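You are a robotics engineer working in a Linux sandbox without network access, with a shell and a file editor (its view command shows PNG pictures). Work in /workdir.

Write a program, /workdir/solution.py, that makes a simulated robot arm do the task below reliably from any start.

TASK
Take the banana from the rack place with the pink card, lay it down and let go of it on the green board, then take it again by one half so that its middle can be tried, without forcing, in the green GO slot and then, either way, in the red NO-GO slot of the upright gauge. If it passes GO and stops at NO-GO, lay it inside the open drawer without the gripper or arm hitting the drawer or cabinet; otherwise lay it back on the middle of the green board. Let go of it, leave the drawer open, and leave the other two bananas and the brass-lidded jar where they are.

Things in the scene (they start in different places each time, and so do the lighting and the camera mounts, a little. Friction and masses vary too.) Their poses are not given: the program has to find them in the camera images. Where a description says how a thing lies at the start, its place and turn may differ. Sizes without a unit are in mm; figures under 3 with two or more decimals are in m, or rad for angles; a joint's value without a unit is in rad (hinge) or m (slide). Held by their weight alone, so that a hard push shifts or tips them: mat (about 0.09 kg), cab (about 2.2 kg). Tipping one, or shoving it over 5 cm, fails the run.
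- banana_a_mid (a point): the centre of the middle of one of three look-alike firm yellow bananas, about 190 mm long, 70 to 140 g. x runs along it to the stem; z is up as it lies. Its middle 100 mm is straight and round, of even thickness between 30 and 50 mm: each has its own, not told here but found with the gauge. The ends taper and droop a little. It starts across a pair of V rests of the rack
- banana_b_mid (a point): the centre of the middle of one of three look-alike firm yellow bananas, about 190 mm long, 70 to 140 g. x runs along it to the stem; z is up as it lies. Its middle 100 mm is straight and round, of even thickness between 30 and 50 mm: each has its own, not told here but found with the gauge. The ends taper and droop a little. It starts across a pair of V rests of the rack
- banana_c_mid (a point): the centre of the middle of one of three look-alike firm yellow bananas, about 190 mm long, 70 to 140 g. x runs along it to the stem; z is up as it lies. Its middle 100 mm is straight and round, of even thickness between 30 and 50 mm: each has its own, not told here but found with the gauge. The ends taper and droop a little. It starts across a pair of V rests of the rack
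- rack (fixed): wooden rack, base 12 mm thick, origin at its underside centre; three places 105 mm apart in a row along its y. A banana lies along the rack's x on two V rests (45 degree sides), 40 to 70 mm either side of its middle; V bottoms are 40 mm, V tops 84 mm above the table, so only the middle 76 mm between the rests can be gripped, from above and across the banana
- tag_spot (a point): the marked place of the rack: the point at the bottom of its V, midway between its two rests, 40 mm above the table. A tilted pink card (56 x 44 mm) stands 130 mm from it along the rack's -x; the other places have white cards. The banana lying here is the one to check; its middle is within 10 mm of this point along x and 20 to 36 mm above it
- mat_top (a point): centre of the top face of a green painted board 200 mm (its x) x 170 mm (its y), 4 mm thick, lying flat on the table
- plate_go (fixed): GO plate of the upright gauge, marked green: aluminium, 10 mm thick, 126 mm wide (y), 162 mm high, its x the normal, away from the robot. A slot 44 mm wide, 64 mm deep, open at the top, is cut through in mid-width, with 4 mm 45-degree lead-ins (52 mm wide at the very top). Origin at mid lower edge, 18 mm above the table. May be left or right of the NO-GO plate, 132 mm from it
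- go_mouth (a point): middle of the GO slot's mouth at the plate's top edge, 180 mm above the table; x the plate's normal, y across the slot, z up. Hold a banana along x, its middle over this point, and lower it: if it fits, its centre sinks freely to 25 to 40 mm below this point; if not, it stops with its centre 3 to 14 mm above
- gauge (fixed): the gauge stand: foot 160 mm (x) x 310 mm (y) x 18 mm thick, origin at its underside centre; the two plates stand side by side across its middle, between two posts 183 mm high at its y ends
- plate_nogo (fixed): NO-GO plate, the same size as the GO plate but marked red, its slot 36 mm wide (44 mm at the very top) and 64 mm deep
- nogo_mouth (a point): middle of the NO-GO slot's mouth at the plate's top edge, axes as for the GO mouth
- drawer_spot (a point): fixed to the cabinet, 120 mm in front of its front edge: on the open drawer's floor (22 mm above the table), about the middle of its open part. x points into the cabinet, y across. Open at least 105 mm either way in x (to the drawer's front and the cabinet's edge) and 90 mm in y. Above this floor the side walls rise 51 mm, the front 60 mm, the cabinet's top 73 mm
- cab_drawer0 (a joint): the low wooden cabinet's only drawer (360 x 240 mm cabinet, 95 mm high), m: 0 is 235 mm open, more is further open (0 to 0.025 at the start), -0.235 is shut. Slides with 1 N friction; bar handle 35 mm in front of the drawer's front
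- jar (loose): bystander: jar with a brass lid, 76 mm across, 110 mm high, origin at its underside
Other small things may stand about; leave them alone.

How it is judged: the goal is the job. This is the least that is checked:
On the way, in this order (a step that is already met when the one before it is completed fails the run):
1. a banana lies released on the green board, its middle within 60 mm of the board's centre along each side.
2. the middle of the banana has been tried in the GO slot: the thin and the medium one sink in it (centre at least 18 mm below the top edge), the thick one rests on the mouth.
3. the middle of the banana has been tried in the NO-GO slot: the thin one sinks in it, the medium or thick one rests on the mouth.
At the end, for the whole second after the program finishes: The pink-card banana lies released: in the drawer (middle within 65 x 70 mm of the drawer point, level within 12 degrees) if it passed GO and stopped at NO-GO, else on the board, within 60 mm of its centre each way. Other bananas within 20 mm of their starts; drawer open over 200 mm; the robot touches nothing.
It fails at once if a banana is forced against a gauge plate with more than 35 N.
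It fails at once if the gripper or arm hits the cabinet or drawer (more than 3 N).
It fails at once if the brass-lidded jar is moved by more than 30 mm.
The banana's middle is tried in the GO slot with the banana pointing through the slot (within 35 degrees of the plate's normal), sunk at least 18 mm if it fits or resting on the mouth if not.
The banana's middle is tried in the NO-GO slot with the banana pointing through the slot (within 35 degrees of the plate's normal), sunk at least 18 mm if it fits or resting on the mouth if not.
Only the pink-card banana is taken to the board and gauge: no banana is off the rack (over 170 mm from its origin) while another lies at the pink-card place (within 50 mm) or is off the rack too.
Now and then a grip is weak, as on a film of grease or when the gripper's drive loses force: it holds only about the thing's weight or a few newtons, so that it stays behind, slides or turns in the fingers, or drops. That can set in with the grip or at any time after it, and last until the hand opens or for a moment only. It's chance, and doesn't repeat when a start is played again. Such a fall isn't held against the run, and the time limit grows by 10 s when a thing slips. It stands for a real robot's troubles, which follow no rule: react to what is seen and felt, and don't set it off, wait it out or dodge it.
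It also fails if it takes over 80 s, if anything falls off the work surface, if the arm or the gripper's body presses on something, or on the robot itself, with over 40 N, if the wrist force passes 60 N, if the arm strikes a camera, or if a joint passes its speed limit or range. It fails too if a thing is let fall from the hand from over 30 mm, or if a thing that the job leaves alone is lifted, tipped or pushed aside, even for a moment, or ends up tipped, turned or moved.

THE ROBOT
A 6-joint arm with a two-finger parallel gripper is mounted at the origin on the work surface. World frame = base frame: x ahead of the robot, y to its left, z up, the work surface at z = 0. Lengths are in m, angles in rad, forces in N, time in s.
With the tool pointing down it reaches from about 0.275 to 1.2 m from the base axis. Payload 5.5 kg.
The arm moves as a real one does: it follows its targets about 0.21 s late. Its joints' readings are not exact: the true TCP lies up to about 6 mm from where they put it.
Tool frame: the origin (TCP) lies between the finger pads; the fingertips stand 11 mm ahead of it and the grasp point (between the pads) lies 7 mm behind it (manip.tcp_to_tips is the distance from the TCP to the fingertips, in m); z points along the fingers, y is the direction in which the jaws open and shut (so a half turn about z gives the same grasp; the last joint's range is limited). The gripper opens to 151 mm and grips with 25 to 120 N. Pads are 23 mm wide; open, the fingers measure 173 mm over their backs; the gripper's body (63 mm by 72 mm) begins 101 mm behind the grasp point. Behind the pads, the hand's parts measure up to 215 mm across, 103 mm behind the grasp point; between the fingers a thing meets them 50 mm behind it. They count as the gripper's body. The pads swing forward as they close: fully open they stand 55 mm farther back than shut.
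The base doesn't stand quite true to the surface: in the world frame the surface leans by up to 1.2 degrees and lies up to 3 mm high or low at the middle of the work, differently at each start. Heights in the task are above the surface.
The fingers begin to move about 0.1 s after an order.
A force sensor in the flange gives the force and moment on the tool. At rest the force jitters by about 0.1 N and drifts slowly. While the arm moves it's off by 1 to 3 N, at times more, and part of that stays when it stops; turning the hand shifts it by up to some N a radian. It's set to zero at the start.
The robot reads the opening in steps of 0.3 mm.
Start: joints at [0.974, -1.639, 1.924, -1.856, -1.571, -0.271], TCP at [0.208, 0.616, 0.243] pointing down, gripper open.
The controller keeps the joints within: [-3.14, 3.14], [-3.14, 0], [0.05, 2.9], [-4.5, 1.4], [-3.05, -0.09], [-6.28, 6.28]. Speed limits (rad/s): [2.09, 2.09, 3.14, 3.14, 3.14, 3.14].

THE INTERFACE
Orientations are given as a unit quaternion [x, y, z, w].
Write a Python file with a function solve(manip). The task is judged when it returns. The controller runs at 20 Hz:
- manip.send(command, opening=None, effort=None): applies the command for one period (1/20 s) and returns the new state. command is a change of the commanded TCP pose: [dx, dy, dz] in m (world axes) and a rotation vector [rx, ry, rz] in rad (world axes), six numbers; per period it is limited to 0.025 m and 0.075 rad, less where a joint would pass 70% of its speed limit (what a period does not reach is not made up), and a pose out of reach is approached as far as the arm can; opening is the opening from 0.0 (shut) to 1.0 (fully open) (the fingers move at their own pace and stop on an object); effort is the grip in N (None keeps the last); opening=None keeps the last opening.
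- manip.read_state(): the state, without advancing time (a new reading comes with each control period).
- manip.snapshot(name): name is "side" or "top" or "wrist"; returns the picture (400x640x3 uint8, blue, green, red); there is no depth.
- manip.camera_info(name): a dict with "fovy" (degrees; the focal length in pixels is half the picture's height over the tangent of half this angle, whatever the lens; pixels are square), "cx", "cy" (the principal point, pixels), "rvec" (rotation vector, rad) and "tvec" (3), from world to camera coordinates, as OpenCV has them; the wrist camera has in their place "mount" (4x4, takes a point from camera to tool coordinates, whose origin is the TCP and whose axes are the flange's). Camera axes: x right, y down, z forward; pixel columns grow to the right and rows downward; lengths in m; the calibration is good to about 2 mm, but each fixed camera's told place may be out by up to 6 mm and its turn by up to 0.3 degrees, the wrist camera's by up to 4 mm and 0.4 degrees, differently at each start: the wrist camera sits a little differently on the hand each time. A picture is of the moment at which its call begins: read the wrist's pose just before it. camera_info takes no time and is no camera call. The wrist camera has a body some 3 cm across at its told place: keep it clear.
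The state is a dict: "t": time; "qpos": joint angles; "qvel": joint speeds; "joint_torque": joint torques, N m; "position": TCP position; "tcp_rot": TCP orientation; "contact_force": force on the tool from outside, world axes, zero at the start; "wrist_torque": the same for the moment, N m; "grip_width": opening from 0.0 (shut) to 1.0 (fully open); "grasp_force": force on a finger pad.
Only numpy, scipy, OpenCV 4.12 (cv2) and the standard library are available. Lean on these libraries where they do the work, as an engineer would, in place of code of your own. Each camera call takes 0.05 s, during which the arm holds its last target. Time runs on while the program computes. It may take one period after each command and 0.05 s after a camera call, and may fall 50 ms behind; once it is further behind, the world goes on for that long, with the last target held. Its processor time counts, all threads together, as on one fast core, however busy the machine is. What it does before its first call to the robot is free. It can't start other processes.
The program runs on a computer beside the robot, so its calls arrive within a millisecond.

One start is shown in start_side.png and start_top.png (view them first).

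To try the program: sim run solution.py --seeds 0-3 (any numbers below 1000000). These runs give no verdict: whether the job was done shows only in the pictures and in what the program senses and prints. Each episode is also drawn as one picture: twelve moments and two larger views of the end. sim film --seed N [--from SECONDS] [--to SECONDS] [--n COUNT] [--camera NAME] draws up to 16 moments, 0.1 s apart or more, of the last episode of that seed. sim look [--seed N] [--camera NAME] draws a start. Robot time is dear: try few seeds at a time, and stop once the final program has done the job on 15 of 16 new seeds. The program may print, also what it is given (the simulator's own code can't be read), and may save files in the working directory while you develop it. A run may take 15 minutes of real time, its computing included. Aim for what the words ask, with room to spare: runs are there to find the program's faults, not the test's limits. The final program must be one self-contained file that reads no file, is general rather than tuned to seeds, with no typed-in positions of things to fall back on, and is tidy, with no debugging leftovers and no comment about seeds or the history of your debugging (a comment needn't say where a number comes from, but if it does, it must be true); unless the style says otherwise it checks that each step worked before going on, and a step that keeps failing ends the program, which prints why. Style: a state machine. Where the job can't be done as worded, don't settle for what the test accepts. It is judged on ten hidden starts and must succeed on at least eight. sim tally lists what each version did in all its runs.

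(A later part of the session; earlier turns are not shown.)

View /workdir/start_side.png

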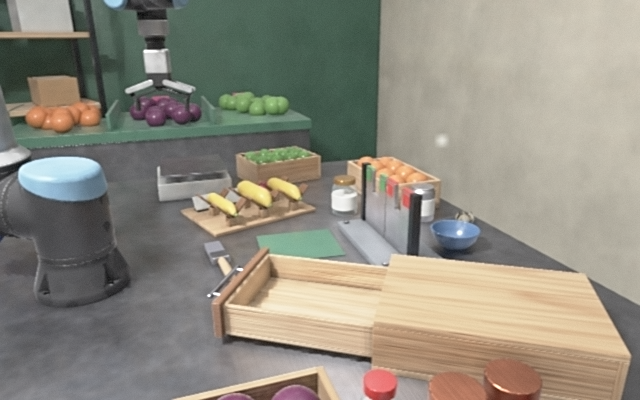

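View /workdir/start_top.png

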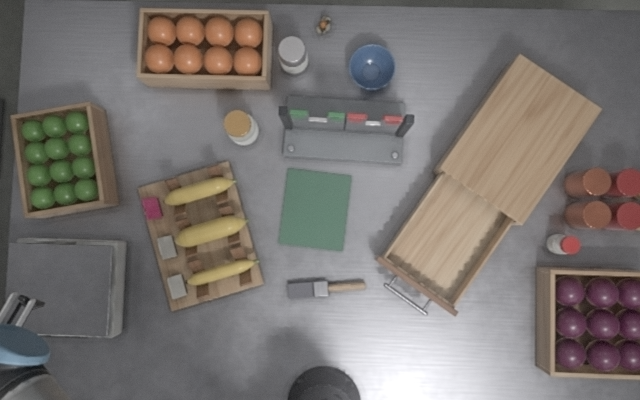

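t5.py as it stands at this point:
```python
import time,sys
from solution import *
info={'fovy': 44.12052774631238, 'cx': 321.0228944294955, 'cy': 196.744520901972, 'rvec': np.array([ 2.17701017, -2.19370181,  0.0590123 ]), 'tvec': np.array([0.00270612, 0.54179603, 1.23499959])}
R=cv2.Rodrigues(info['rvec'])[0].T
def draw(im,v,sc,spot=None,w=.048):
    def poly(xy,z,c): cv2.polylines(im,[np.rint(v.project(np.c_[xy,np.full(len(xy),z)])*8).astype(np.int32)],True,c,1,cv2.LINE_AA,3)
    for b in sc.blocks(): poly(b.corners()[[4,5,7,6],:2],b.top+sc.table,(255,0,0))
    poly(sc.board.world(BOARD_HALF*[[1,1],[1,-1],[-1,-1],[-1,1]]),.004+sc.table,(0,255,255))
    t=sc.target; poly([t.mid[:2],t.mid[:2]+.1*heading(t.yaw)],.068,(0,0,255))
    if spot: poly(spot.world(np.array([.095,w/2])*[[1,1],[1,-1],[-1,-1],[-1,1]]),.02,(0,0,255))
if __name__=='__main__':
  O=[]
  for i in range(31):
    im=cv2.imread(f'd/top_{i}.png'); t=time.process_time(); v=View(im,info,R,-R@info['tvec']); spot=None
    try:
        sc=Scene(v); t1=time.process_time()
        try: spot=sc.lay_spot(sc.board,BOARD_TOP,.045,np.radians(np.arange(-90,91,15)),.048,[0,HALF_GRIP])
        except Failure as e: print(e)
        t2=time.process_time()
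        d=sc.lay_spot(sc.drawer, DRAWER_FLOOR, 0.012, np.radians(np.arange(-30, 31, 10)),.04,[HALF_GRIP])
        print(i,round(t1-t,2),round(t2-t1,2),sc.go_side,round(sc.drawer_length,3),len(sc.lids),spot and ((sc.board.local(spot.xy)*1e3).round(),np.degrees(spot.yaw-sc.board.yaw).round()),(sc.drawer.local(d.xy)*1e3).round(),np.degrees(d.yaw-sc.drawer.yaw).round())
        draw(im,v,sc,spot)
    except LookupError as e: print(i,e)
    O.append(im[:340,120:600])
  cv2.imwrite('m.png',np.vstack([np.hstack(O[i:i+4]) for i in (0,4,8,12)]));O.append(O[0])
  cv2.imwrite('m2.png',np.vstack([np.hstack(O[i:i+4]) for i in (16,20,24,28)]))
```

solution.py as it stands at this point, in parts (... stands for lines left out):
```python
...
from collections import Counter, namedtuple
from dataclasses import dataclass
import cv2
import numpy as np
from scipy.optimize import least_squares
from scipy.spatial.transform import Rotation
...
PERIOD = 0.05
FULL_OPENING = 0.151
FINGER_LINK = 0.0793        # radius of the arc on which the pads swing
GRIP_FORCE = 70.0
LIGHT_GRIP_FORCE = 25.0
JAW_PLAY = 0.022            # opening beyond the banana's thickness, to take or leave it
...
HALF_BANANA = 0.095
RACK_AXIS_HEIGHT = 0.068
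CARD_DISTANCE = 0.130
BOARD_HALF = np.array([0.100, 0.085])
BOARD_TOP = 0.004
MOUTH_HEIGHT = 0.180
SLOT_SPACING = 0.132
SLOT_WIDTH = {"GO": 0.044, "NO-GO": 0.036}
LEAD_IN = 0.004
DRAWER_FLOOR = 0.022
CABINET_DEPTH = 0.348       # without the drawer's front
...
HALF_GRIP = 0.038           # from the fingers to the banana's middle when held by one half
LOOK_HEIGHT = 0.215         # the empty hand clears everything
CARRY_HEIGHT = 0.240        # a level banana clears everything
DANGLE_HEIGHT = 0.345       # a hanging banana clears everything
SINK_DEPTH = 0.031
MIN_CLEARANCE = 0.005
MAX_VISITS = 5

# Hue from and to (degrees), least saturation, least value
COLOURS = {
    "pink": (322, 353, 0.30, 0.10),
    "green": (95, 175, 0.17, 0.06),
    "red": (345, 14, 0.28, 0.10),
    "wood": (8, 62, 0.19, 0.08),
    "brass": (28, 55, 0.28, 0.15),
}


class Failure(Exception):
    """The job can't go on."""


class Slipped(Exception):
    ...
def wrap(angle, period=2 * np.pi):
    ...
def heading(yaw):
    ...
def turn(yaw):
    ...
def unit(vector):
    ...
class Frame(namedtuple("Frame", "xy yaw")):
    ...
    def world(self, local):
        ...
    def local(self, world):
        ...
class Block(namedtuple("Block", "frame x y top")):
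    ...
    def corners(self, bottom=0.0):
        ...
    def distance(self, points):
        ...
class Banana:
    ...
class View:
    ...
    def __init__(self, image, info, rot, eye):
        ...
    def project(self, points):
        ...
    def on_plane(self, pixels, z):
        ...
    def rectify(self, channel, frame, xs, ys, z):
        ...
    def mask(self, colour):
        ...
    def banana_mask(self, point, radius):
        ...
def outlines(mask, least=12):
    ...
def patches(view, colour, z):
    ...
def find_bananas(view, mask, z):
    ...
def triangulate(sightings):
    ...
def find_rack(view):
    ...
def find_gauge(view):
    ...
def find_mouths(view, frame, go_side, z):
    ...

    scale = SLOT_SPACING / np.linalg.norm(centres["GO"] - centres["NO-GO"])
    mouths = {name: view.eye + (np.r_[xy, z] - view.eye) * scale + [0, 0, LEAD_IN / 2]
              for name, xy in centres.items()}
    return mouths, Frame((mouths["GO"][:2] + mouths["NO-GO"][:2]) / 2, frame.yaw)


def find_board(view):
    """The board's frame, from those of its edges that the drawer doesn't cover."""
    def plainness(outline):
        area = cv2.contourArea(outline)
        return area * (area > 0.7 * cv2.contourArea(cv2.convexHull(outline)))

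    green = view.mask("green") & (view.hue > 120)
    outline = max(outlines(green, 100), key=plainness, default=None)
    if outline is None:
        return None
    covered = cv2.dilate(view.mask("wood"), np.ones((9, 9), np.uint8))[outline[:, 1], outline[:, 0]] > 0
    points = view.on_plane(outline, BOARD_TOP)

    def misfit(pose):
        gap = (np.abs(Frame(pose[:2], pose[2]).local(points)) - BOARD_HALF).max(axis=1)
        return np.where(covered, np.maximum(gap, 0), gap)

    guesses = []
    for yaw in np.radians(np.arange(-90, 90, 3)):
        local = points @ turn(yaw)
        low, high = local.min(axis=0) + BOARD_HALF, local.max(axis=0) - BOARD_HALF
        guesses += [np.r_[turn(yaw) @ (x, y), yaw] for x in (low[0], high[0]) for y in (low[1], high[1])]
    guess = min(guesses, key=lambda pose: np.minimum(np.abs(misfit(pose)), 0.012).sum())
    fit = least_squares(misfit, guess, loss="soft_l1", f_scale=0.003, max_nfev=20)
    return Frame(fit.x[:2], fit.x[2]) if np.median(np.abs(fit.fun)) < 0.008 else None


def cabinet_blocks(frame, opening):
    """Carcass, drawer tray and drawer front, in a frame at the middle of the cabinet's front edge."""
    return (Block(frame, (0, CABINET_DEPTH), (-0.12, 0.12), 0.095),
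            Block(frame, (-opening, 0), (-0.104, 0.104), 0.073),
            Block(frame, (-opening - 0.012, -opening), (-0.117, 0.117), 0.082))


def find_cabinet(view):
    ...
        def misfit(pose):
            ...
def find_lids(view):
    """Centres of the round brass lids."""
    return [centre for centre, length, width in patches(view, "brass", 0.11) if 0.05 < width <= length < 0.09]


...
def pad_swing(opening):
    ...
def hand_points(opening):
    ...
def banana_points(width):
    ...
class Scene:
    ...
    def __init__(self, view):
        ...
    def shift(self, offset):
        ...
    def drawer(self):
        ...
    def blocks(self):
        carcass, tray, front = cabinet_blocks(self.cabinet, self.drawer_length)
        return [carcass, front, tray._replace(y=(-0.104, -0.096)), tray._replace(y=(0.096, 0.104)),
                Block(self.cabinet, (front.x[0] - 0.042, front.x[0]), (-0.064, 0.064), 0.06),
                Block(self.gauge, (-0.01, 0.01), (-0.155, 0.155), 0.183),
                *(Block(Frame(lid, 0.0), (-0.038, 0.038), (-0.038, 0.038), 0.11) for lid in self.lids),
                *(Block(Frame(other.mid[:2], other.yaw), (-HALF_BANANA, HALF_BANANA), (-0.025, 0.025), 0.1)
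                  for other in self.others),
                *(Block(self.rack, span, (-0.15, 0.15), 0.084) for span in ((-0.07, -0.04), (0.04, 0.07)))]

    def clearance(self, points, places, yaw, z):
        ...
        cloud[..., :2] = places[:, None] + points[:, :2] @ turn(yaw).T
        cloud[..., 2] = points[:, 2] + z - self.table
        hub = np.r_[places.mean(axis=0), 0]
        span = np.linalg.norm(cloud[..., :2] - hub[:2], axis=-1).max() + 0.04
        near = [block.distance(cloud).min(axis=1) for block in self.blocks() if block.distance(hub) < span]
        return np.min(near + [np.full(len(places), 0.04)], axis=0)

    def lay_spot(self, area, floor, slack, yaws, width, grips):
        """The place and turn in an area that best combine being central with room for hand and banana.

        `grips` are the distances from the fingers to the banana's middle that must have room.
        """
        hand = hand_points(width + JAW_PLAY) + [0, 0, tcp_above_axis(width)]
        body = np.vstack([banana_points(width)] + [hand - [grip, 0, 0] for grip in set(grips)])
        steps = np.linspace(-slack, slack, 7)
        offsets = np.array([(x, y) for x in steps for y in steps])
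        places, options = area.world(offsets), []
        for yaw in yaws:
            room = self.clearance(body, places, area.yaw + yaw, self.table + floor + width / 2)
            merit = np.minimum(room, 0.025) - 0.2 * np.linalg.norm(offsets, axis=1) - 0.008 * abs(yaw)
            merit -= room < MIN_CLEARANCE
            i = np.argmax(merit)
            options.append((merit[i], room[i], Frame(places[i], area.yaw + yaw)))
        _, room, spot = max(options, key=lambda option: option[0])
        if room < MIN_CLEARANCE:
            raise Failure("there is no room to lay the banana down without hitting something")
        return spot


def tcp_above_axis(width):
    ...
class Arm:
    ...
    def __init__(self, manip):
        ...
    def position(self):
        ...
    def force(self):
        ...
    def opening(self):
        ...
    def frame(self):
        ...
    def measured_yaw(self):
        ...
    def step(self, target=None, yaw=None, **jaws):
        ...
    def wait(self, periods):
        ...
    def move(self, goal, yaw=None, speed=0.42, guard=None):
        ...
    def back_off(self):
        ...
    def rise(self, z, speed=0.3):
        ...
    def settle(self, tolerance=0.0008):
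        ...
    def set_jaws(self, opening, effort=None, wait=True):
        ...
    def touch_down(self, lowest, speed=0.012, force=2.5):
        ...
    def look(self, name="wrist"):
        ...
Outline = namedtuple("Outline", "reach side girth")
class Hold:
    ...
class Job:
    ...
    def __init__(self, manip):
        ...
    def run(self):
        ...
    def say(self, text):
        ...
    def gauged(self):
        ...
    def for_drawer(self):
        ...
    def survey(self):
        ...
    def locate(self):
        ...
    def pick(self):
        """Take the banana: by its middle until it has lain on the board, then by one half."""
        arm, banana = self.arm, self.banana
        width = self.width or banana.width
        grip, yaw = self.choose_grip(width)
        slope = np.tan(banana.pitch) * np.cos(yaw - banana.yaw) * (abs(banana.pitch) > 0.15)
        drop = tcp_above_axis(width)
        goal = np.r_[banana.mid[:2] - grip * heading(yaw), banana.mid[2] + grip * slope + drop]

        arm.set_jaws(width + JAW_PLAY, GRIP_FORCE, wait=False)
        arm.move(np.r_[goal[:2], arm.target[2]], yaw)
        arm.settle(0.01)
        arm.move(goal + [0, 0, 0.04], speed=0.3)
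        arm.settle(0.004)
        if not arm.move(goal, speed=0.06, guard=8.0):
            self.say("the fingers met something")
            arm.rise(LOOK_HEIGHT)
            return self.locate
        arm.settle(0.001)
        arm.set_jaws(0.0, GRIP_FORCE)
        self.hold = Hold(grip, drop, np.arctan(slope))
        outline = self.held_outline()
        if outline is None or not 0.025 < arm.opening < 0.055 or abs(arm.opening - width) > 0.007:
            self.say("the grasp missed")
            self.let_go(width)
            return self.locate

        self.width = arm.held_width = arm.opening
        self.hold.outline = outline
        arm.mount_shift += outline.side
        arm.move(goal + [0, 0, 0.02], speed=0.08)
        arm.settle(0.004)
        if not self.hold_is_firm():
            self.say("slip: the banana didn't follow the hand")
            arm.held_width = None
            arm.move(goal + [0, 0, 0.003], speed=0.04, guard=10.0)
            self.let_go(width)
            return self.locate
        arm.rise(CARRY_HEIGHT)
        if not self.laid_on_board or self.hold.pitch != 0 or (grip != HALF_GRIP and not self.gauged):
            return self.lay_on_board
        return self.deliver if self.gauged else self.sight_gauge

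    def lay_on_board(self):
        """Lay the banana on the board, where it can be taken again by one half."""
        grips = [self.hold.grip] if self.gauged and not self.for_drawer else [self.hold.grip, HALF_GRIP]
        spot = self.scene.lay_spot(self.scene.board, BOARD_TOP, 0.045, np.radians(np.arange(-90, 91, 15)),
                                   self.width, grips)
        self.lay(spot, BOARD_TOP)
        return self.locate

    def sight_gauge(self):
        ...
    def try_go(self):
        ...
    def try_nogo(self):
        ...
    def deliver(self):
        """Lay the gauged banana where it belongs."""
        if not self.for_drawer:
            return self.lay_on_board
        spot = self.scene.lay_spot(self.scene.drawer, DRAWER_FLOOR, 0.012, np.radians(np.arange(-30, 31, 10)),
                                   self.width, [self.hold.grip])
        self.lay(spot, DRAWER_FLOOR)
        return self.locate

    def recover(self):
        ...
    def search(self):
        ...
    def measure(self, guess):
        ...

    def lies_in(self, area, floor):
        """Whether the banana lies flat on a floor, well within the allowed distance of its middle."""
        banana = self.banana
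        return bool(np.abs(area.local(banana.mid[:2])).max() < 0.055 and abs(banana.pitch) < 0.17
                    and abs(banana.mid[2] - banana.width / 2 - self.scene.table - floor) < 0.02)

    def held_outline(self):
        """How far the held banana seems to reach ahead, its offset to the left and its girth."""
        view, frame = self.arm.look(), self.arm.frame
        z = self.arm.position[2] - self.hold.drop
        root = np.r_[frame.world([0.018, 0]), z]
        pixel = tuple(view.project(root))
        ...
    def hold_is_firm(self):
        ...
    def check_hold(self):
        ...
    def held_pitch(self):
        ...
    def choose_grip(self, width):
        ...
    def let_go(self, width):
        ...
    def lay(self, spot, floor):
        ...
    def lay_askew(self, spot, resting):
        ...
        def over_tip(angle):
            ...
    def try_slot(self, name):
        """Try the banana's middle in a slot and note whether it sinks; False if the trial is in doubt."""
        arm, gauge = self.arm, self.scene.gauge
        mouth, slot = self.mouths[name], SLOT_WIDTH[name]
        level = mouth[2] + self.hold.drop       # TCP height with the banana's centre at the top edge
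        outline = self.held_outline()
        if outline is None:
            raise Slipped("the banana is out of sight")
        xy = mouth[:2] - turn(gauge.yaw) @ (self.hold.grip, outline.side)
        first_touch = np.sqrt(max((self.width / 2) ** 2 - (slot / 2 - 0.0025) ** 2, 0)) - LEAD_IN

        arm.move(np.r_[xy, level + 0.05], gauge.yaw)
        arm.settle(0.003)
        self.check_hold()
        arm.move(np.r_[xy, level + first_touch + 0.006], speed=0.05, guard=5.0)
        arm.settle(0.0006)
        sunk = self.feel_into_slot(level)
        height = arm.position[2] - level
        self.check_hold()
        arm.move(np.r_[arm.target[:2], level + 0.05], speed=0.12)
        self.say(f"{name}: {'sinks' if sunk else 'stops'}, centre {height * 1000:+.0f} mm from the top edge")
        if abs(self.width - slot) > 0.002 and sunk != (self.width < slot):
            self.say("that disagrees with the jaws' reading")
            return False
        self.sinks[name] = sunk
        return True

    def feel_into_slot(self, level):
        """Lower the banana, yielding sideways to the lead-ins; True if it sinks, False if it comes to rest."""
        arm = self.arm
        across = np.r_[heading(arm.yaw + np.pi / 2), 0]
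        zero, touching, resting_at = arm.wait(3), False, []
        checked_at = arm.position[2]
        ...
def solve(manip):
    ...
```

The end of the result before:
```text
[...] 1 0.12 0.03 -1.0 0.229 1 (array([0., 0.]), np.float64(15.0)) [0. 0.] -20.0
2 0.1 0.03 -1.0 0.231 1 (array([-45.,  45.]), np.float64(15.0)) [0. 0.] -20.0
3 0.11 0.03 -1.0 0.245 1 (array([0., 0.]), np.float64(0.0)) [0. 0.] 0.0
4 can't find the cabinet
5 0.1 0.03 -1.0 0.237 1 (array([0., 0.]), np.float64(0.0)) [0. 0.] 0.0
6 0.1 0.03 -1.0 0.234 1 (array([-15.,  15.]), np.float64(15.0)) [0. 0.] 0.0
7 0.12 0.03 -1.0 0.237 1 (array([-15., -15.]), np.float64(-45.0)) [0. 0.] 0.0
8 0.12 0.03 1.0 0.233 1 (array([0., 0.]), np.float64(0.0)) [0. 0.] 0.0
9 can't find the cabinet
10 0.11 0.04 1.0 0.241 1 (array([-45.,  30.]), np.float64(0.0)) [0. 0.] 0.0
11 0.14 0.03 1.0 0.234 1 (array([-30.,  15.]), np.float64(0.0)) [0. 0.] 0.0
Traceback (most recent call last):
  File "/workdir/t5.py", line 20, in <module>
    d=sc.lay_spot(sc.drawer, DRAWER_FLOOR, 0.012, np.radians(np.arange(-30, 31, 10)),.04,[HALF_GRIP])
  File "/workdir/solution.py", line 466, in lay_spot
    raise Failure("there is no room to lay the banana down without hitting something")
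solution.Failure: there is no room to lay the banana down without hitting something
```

```bash
cd /workdir; cat > probe.py <<'E'
import pickle,time
def solve(m):
    i=m.camera_info('top'); pickle.dump((m.snapshot('top'),i),open(f'd/cal_{time.time_ns()}.pk','wb'))
E
sim run probe.py --seeds 2,4,7,9,10,12,13,22,27,30 | grep -c ran
python3 - <<'E'
import re
s=open('t5.py').read()
s=s.replace("for i in range(31):","import glob,pickle\n  for i,f in enumerate(sorted(glob.glob('d/cal_*'))):").replace("im=cv2.imread(f'd/top_{i}.png');","im,info=pickle.load(open(f,'rb')); im=im.copy(); R=cv2.Rodrigues(info['rvec'])[0].T;")
s=s[:s.index("  cv2.imwrite('m.png'")]+"  O+=[O[0]*0]*(-len(O)%3)\n  cv2.imwrite('m.png',cv2.resize(np.vstack([np.hstack(O[i:i+3]) for i in range(0,len(O),3)]),None,fx=1.35,fy=1.35))\n"
s=s.replace("except LookupError","except (LookupError,Failure)")
open('t5.py','w').write(s)
E
python3 t5.py
```

View /workdir/m.png

```text
10
0 0.09 0.02 -1.0 0.238 1 (array([-15., -15.]), np.float64(-45.0)) [0. 0.] 0.0
1 0.11 0.03 -1.0 0.25 1 (array([-45.,  30.]), np.float64(-15.0)) [0. 0.] 0.0
2 0.1 0.03 -1.0 0.246 1 (array([0., 0.]), np.float64(0.0)) [0. 0.] 0.0
3 0.09 0.02 -1.0 0.233 1 (array([0., 0.]), np.float64(0.0)) [0. 0.] 0.0
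4 0.09 0.03 1.0 0.265 1 (array([-45.,  15.]), np.float64(0.0)) [0. 0.] 0.0
5 0.1 0.03 -1.0 0.238 2 (array([0., 0.]), np.float64(0.0)) [  8. -12.] 30.0
6 0.1 0.03 -1.0 0.239 1 (array([0., 0.]), np.float64(0.0)) [0. 0.] 0.0
there is no room to lay the banana down without hitting something
7 0.08 0.03 -1.0 0.247 1 None [0. 0.] 0.0
8 0.1 0.02 1.0 0.249 1 (array([15., 45.]), np.float64(0.0)) [0. 0.] 0.0
9 0.1 0.02 -1.0 0.247 1 (array([ 0., 30.]), np.float64(-15.0)) [0. 0.] 0.0
```

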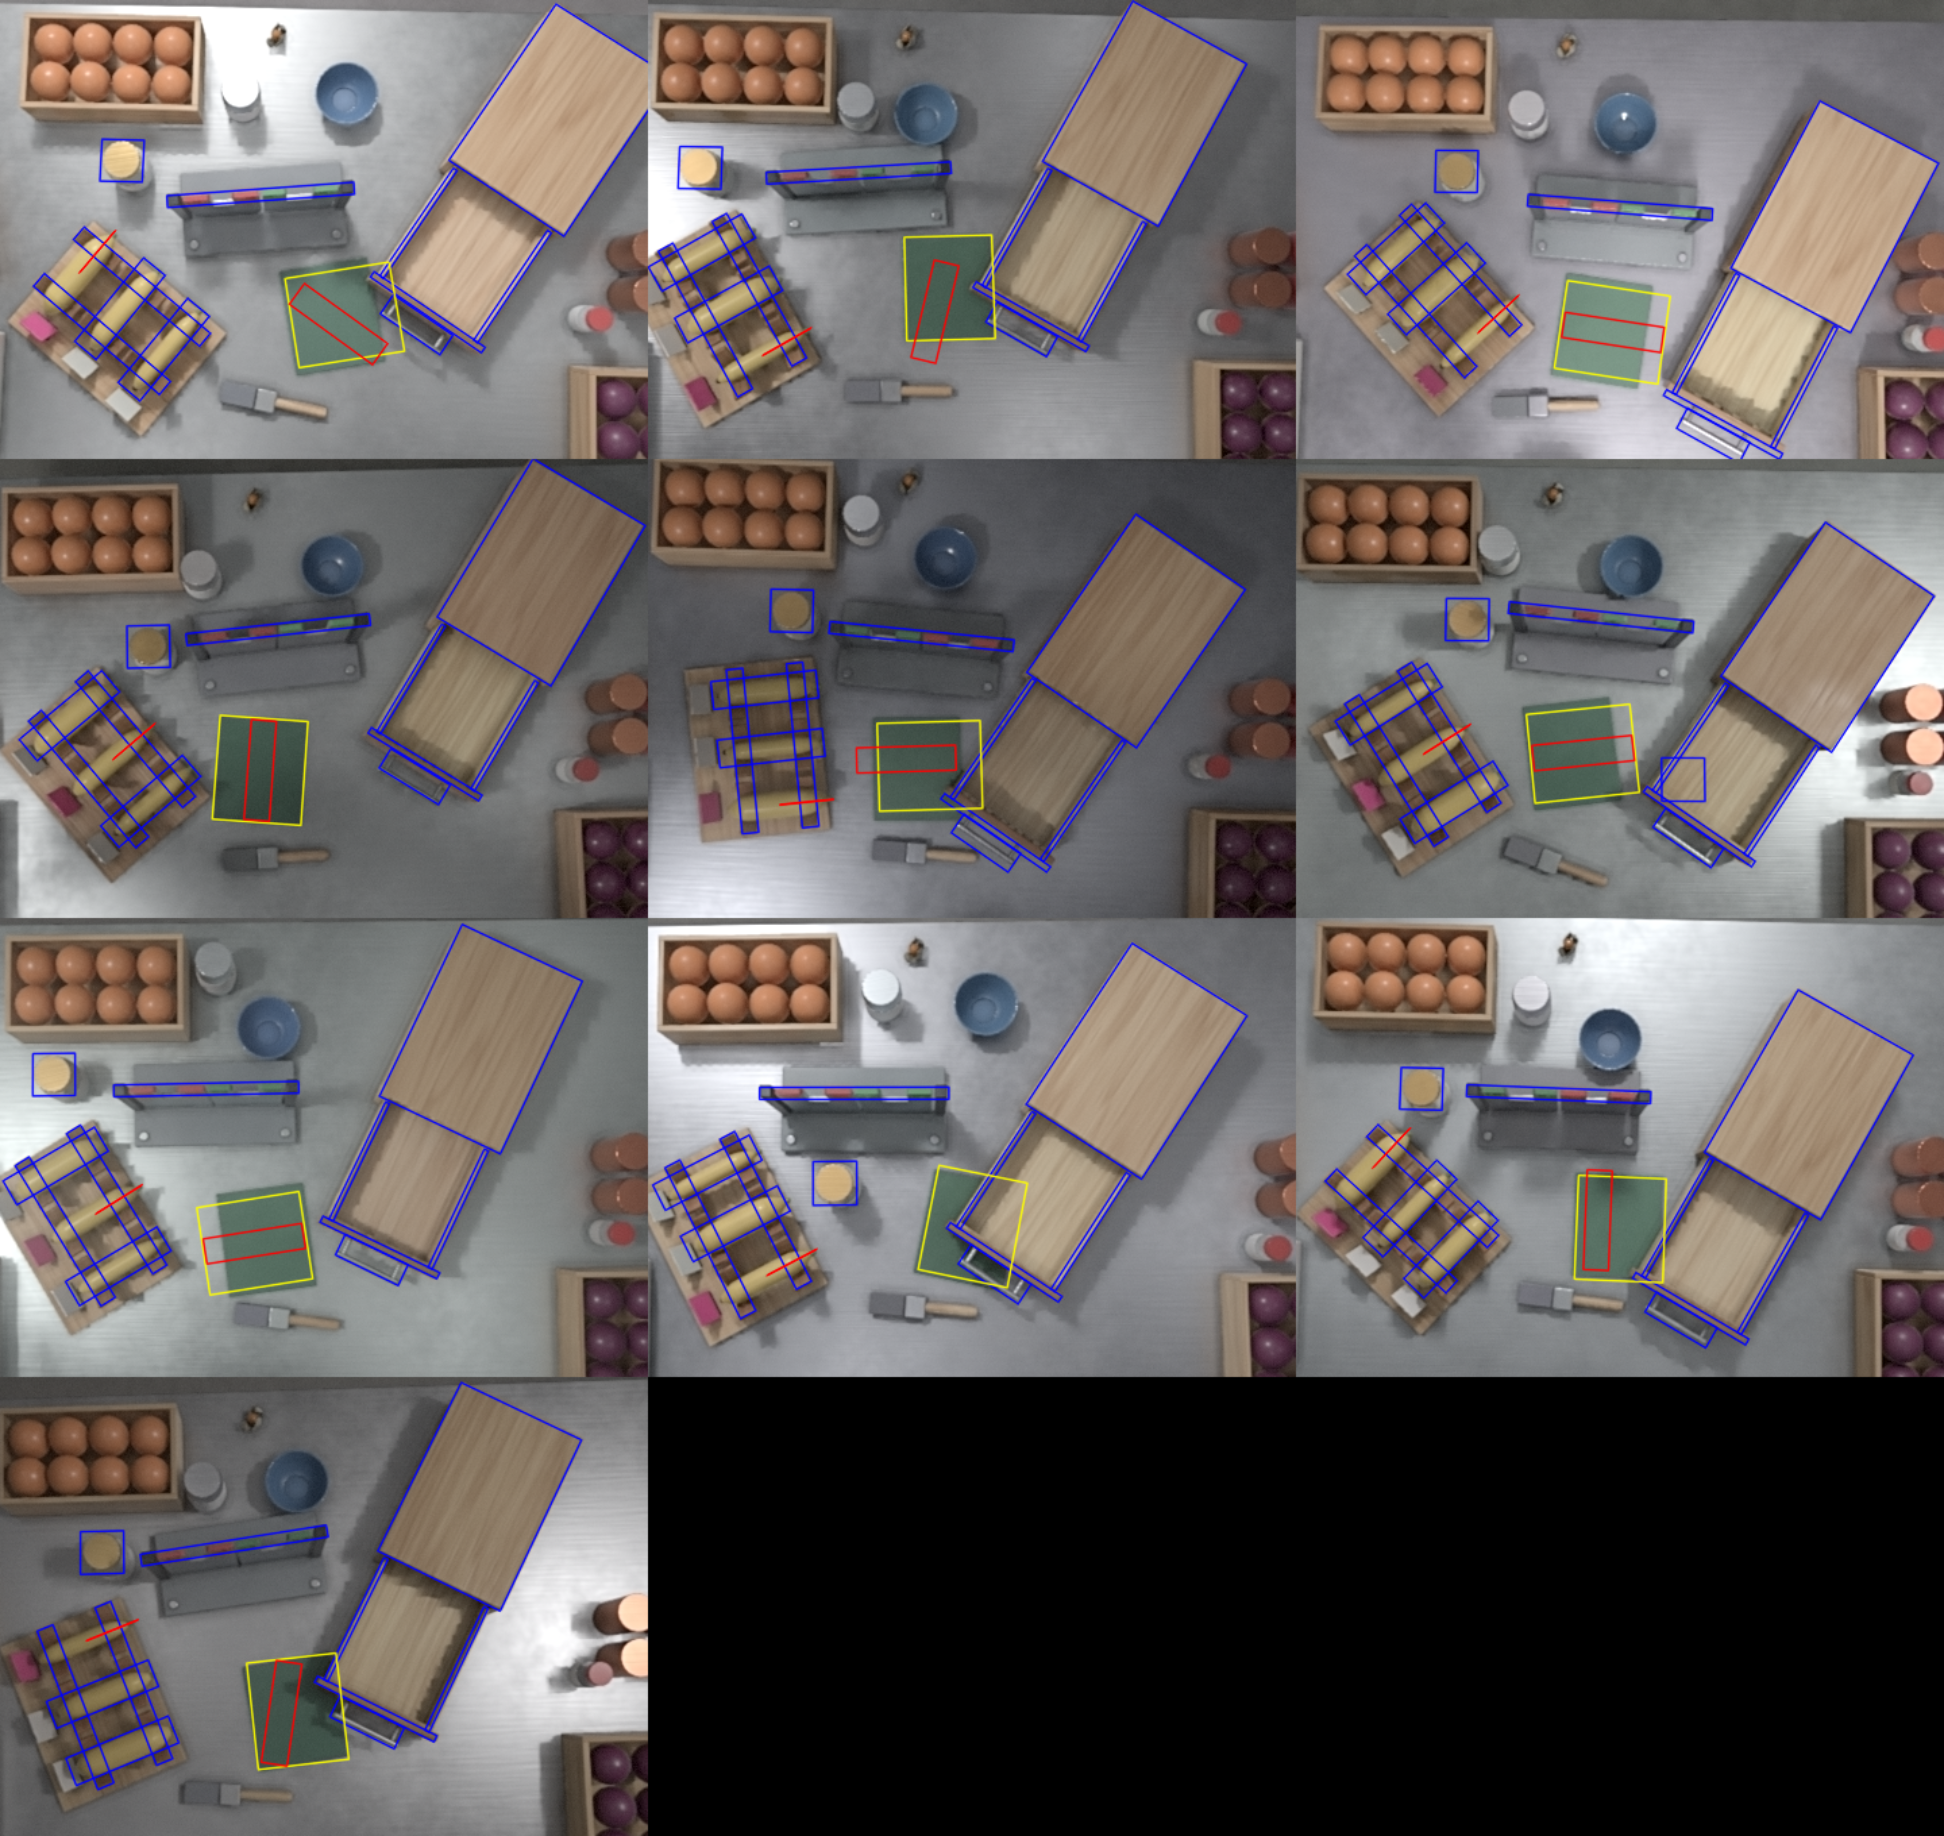

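```bash
cd /workdir; python3 - <<'E'
s=open('solution.py').read()
a=s.index("def find_board");b=s.index("def cabinet_blocks")
s=s[:a]+'''def find_board(view):
    """The board's frame, from those of its edges that the drawer doesn't cover."""
    blue, green, red = cv2.split(view.bgr)
    greenness = (green - red) / (green + red + 1e-3)
    paint = view.mask("green") & (view.hue > 120)
    core = max(outlines(paint, 100), key=cv2.contourArea, default=None)
    if core is None:
        return None
    inside = cv2.fillPoly(np.zeros_like(paint), [core], 1)
    around = cv2.dilate(inside, np.ones((9, 9), np.uint8))
    outline = max(outlines(around & (greenness > 0.4 * np.median(greenness[inside > 0]))), key=len)
    covered = cv2.dilate(view.mask("wood"), np.ones((11, 11), np.uint8))[outline[:, 1], outline[:, 0]] > 0
    points = view.on_plane(outline, BOARD_TOP)

    def misfit(pose):
        gap = (np.abs(Frame(pose[:2], pose[2]).local(points)) - BOARD_HALF).max(axis=1)
        return np.where(covered, np.maximum(gap, 0), gap)

    guesses = []
    for yaw in np.radians(np.arange(-90, 90, 3)):
        local = points @ turn(yaw)
        low, high = local.min(axis=0) + BOARD_HALF, local.max(axis=0) - BOARD_HALF
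        guesses += [np.r_[turn(yaw) @ (x, y), yaw] for x in (low[0], high[0]) for y in (low[1], high[1])]
    guess = min(guesses, key=lambda pose: np.sum(misfit(pose) ** 2))
    fit = least_squares(misfit, guess, loss="soft_l1", f_scale=0.005, max_nfev=20)
    return Frame(fit.x[:2], fit.x[2]) if np.median(np.abs(fit.fun)) < 0.008 else None


'''+s[b:]
s=s.replace("    blue, green, red = cv2.split(view.bgr)\n","    _, green, red = cv2.split(view.bgr)\n")
s=s.replace('''    """Centres of the round brass lids."""
    return [centre for centre, length, width in patches(view, "brass", 0.11) if 0.05 < width <= length < 0.09]''','''    """Centres of the brass lids: round, wood-coloured and apart from any wood."""
    return [centre for centre, length, width in patches(view, "wood", 0.11) if 0.055 < width <= length < 0.095]''')
s=s.replace('''    "brass": (28, 55, 0.28, 0.15),\n''','')
s=s.replace('''                Block(self.gauge, (-0.01, 0.01), (-0.155, 0.155), 0.183),
''','''                Block(self.gauge, (-0.01, 0.01), (-0.155, 0.155), 0.183),
                Block(self.gauge, (-0.08, 0.08), (-0.155, 0.155), 0.018),
''')
s=s.replace('''            merit = np.minimum(room, 0.025) - 0.2 * np.linalg.norm(offsets, axis=1) - 0.008 * abs(yaw)
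            merit -= room < MIN_CLEARANCE
''','''            overhang = (np.abs(offsets) + HALF_BANANA * np.abs(heading(yaw)) - half_size).max(axis=1)
            merit = (np.minimum(room, 0.025) - 0.15 * np.linalg.norm(offsets, axis=1) - 0.006 * abs(yaw)
                     - 0.5 * np.maximum(overhang - 0.01, 0) - (room < MIN_CLEARANCE))
''')
s=s.replace("def lay_spot(self, area, floor, slack, yaws, width, grips):","def lay_spot(self, area, half_size, floor, slack, yaws, width, grips):")
s=s.replace('''    def lay_spot(''','''    def board_spot(self, width, grips):
        return self.lay_spot(self.board, BOARD_HALF, BOARD_TOP, 0.045, np.radians(np.arange(-90, 91, 15)),
                             width, grips)

    def drawer_spot(self, width, grips):
        return self.lay_spot(self.drawer, (self.drawer_length / 2, 0.096), DRAWER_FLOOR, 0.012,
                             np.radians(np.arange(-30, 31, 10)), width, grips)

    def lay_spot(''')
s=s.replace('''        spot = self.scene.lay_spot(self.scene.board, BOARD_TOP, 0.045, np.radians(np.arange(-90, 91, 15)),
                                   self.width, grips)
        self.lay(spot, BOARD_TOP)''','''        self.lay(self.scene.board_spot(self.width, grips), BOARD_TOP)''')
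s=s.replace('''        spot = self.scene.lay_spot(self.scene.drawer, DRAWER_FLOOR, 0.012, np.radians(np.arange(-30, 31, 10)),
                                   self.width, [self.hold.grip])
        self.lay(spot, DRAWER_FLOOR)''','''        self.lay(self.scene.drawer_spot(self.width, [self.hold.grip]), DRAWER_FLOOR)''')
open('solution.py','w').write(s)
t=open('t5.py').read()
t=t.replace("sc.lay_spot(sc.board,BOARD_TOP,.045,np.radians(np.arange(-90,91,15)),","sc.board_spot(").replace("sc.lay_spot(sc.drawer, DRAWER_FLOOR, 0.012, np.radians(np.arange(-30, 31, 10)),","sc.drawer_spot(")
open('t5.py','w').write(t)
E
python3 t5.py
cat > devtail.py <<'E'


# ---- development logging (not part of the solution)
import pickle, time, os, traceback
_solve = solve
class _Spy:
    def __init__(s, m): s.m=m; s.log=[]; s.pics=[]; s.job=None
    def __getattr__(s, k): return getattr(s.m, k)
    def send(s, c, **k):
        if 'inject' in globals(): k = inject(s, c, k)
        st = s.m.send(c, **k); s.log.append((dict(st), np.array(c), k)); return st
    def snapshot(s, n):
        st = dict(s.m.read_state()); im = s.m.snapshot(n); s.pics.append((n, im, s.m.camera_info(n), st)); return im
def _trace(cls, name, fmt):
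    f = getattr(cls, name)
    def g(self, *a, **k):
        r = f(self, *a, **k); self.say('    ' + name + ' ' + fmt(self, a, r)); return r
    setattr(cls, name, g)
mm = lambda v: str((np.array(v, float) * 1e3).round(1))
_trace(Job, 'held_outline', lambda s, a, r: ('None' if r is None else mm(r)) + f" w={s.arm.opening*1e3:.1f} gf={s.arm.state['grasp_force']:.0f}")
_trace(Job, 'measure', lambda s, a, r: 'None' if r is None else f'{mm(r.mid)} d={mm(r.mid-a[0].mid)} w,l={mm([r.width,r.length])} yaw,pitch={np.degrees([r.yaw,r.pitch]).round(1)} table={mm(s.scene.table)}')
_trace(Job, 'feel_into_slot', lambda s, a, r: f'{mm(s.arm.position)} mouths {[mm(v) for v in s.mouths.values()]}')
def solve(manip):
    spy = _Spy(manip); job = spy.job = Job(spy)
    try: job.run()
    except Failure as e: print('Stopped:', e)
    except Exception: print(traceback.format_exc())
    finally:
        n = f'd/run_{time.time_ns()//10**6 % 10**9}.pk'; print(n)
        pickle.dump((spy.log, spy.pics), open(n, 'wb'))
E
cat > dev.sh <<'E'
cat solution.py devtail.py $2 > dev.py; sim run dev.py --seeds $1
E
```

View /workdir/m.png

```text
0 0.13 0.04 -1.0 0.238 1 (array([0., 0.]), np.float64(0.0)) [0. 0.] 0.0
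1 0.12 0.04 -1.0 0.25 1 (array([-30.,  30.]), np.float64(-30.0)) [0. 0.] 0.0
2 0.11 0.03 -1.0 0.246 1 (array([0., 0.]), np.float64(0.0)) [0. 0.] 0.0
3 0.11 0.03 -1.0 0.233 1 (array([0., 0.]), np.float64(0.0)) [ 0. -4.] -20.0
4 0.12 0.04 1.0 0.265 1 (array([15., 30.]), np.float64(-30.0)) [0. 0.] 0.0
5 0.11 0.04 -1.0 0.238 1 (array([0., 0.]), np.float64(0.0)) [0. 0.] 0.0
6 0.12 0.04 -1.0 0.239 1 (array([0., 0.]), np.float64(0.0)) [0. 0.] 0.0
there is no room to lay the banana down without hitting something
7 0.1 0.04 -1.0 0.247 1 None [0. 0.] 0.0
8 0.11 0.03 1.0 0.249 1 (array([15., 45.]), np.float64(0.0)) [0. 0.] 0.0
9 0.11 0.03 -1.0 0.247 1 (array([-15.,  30.]), np.float64(0.0)) [0. 0.] 0.0
```

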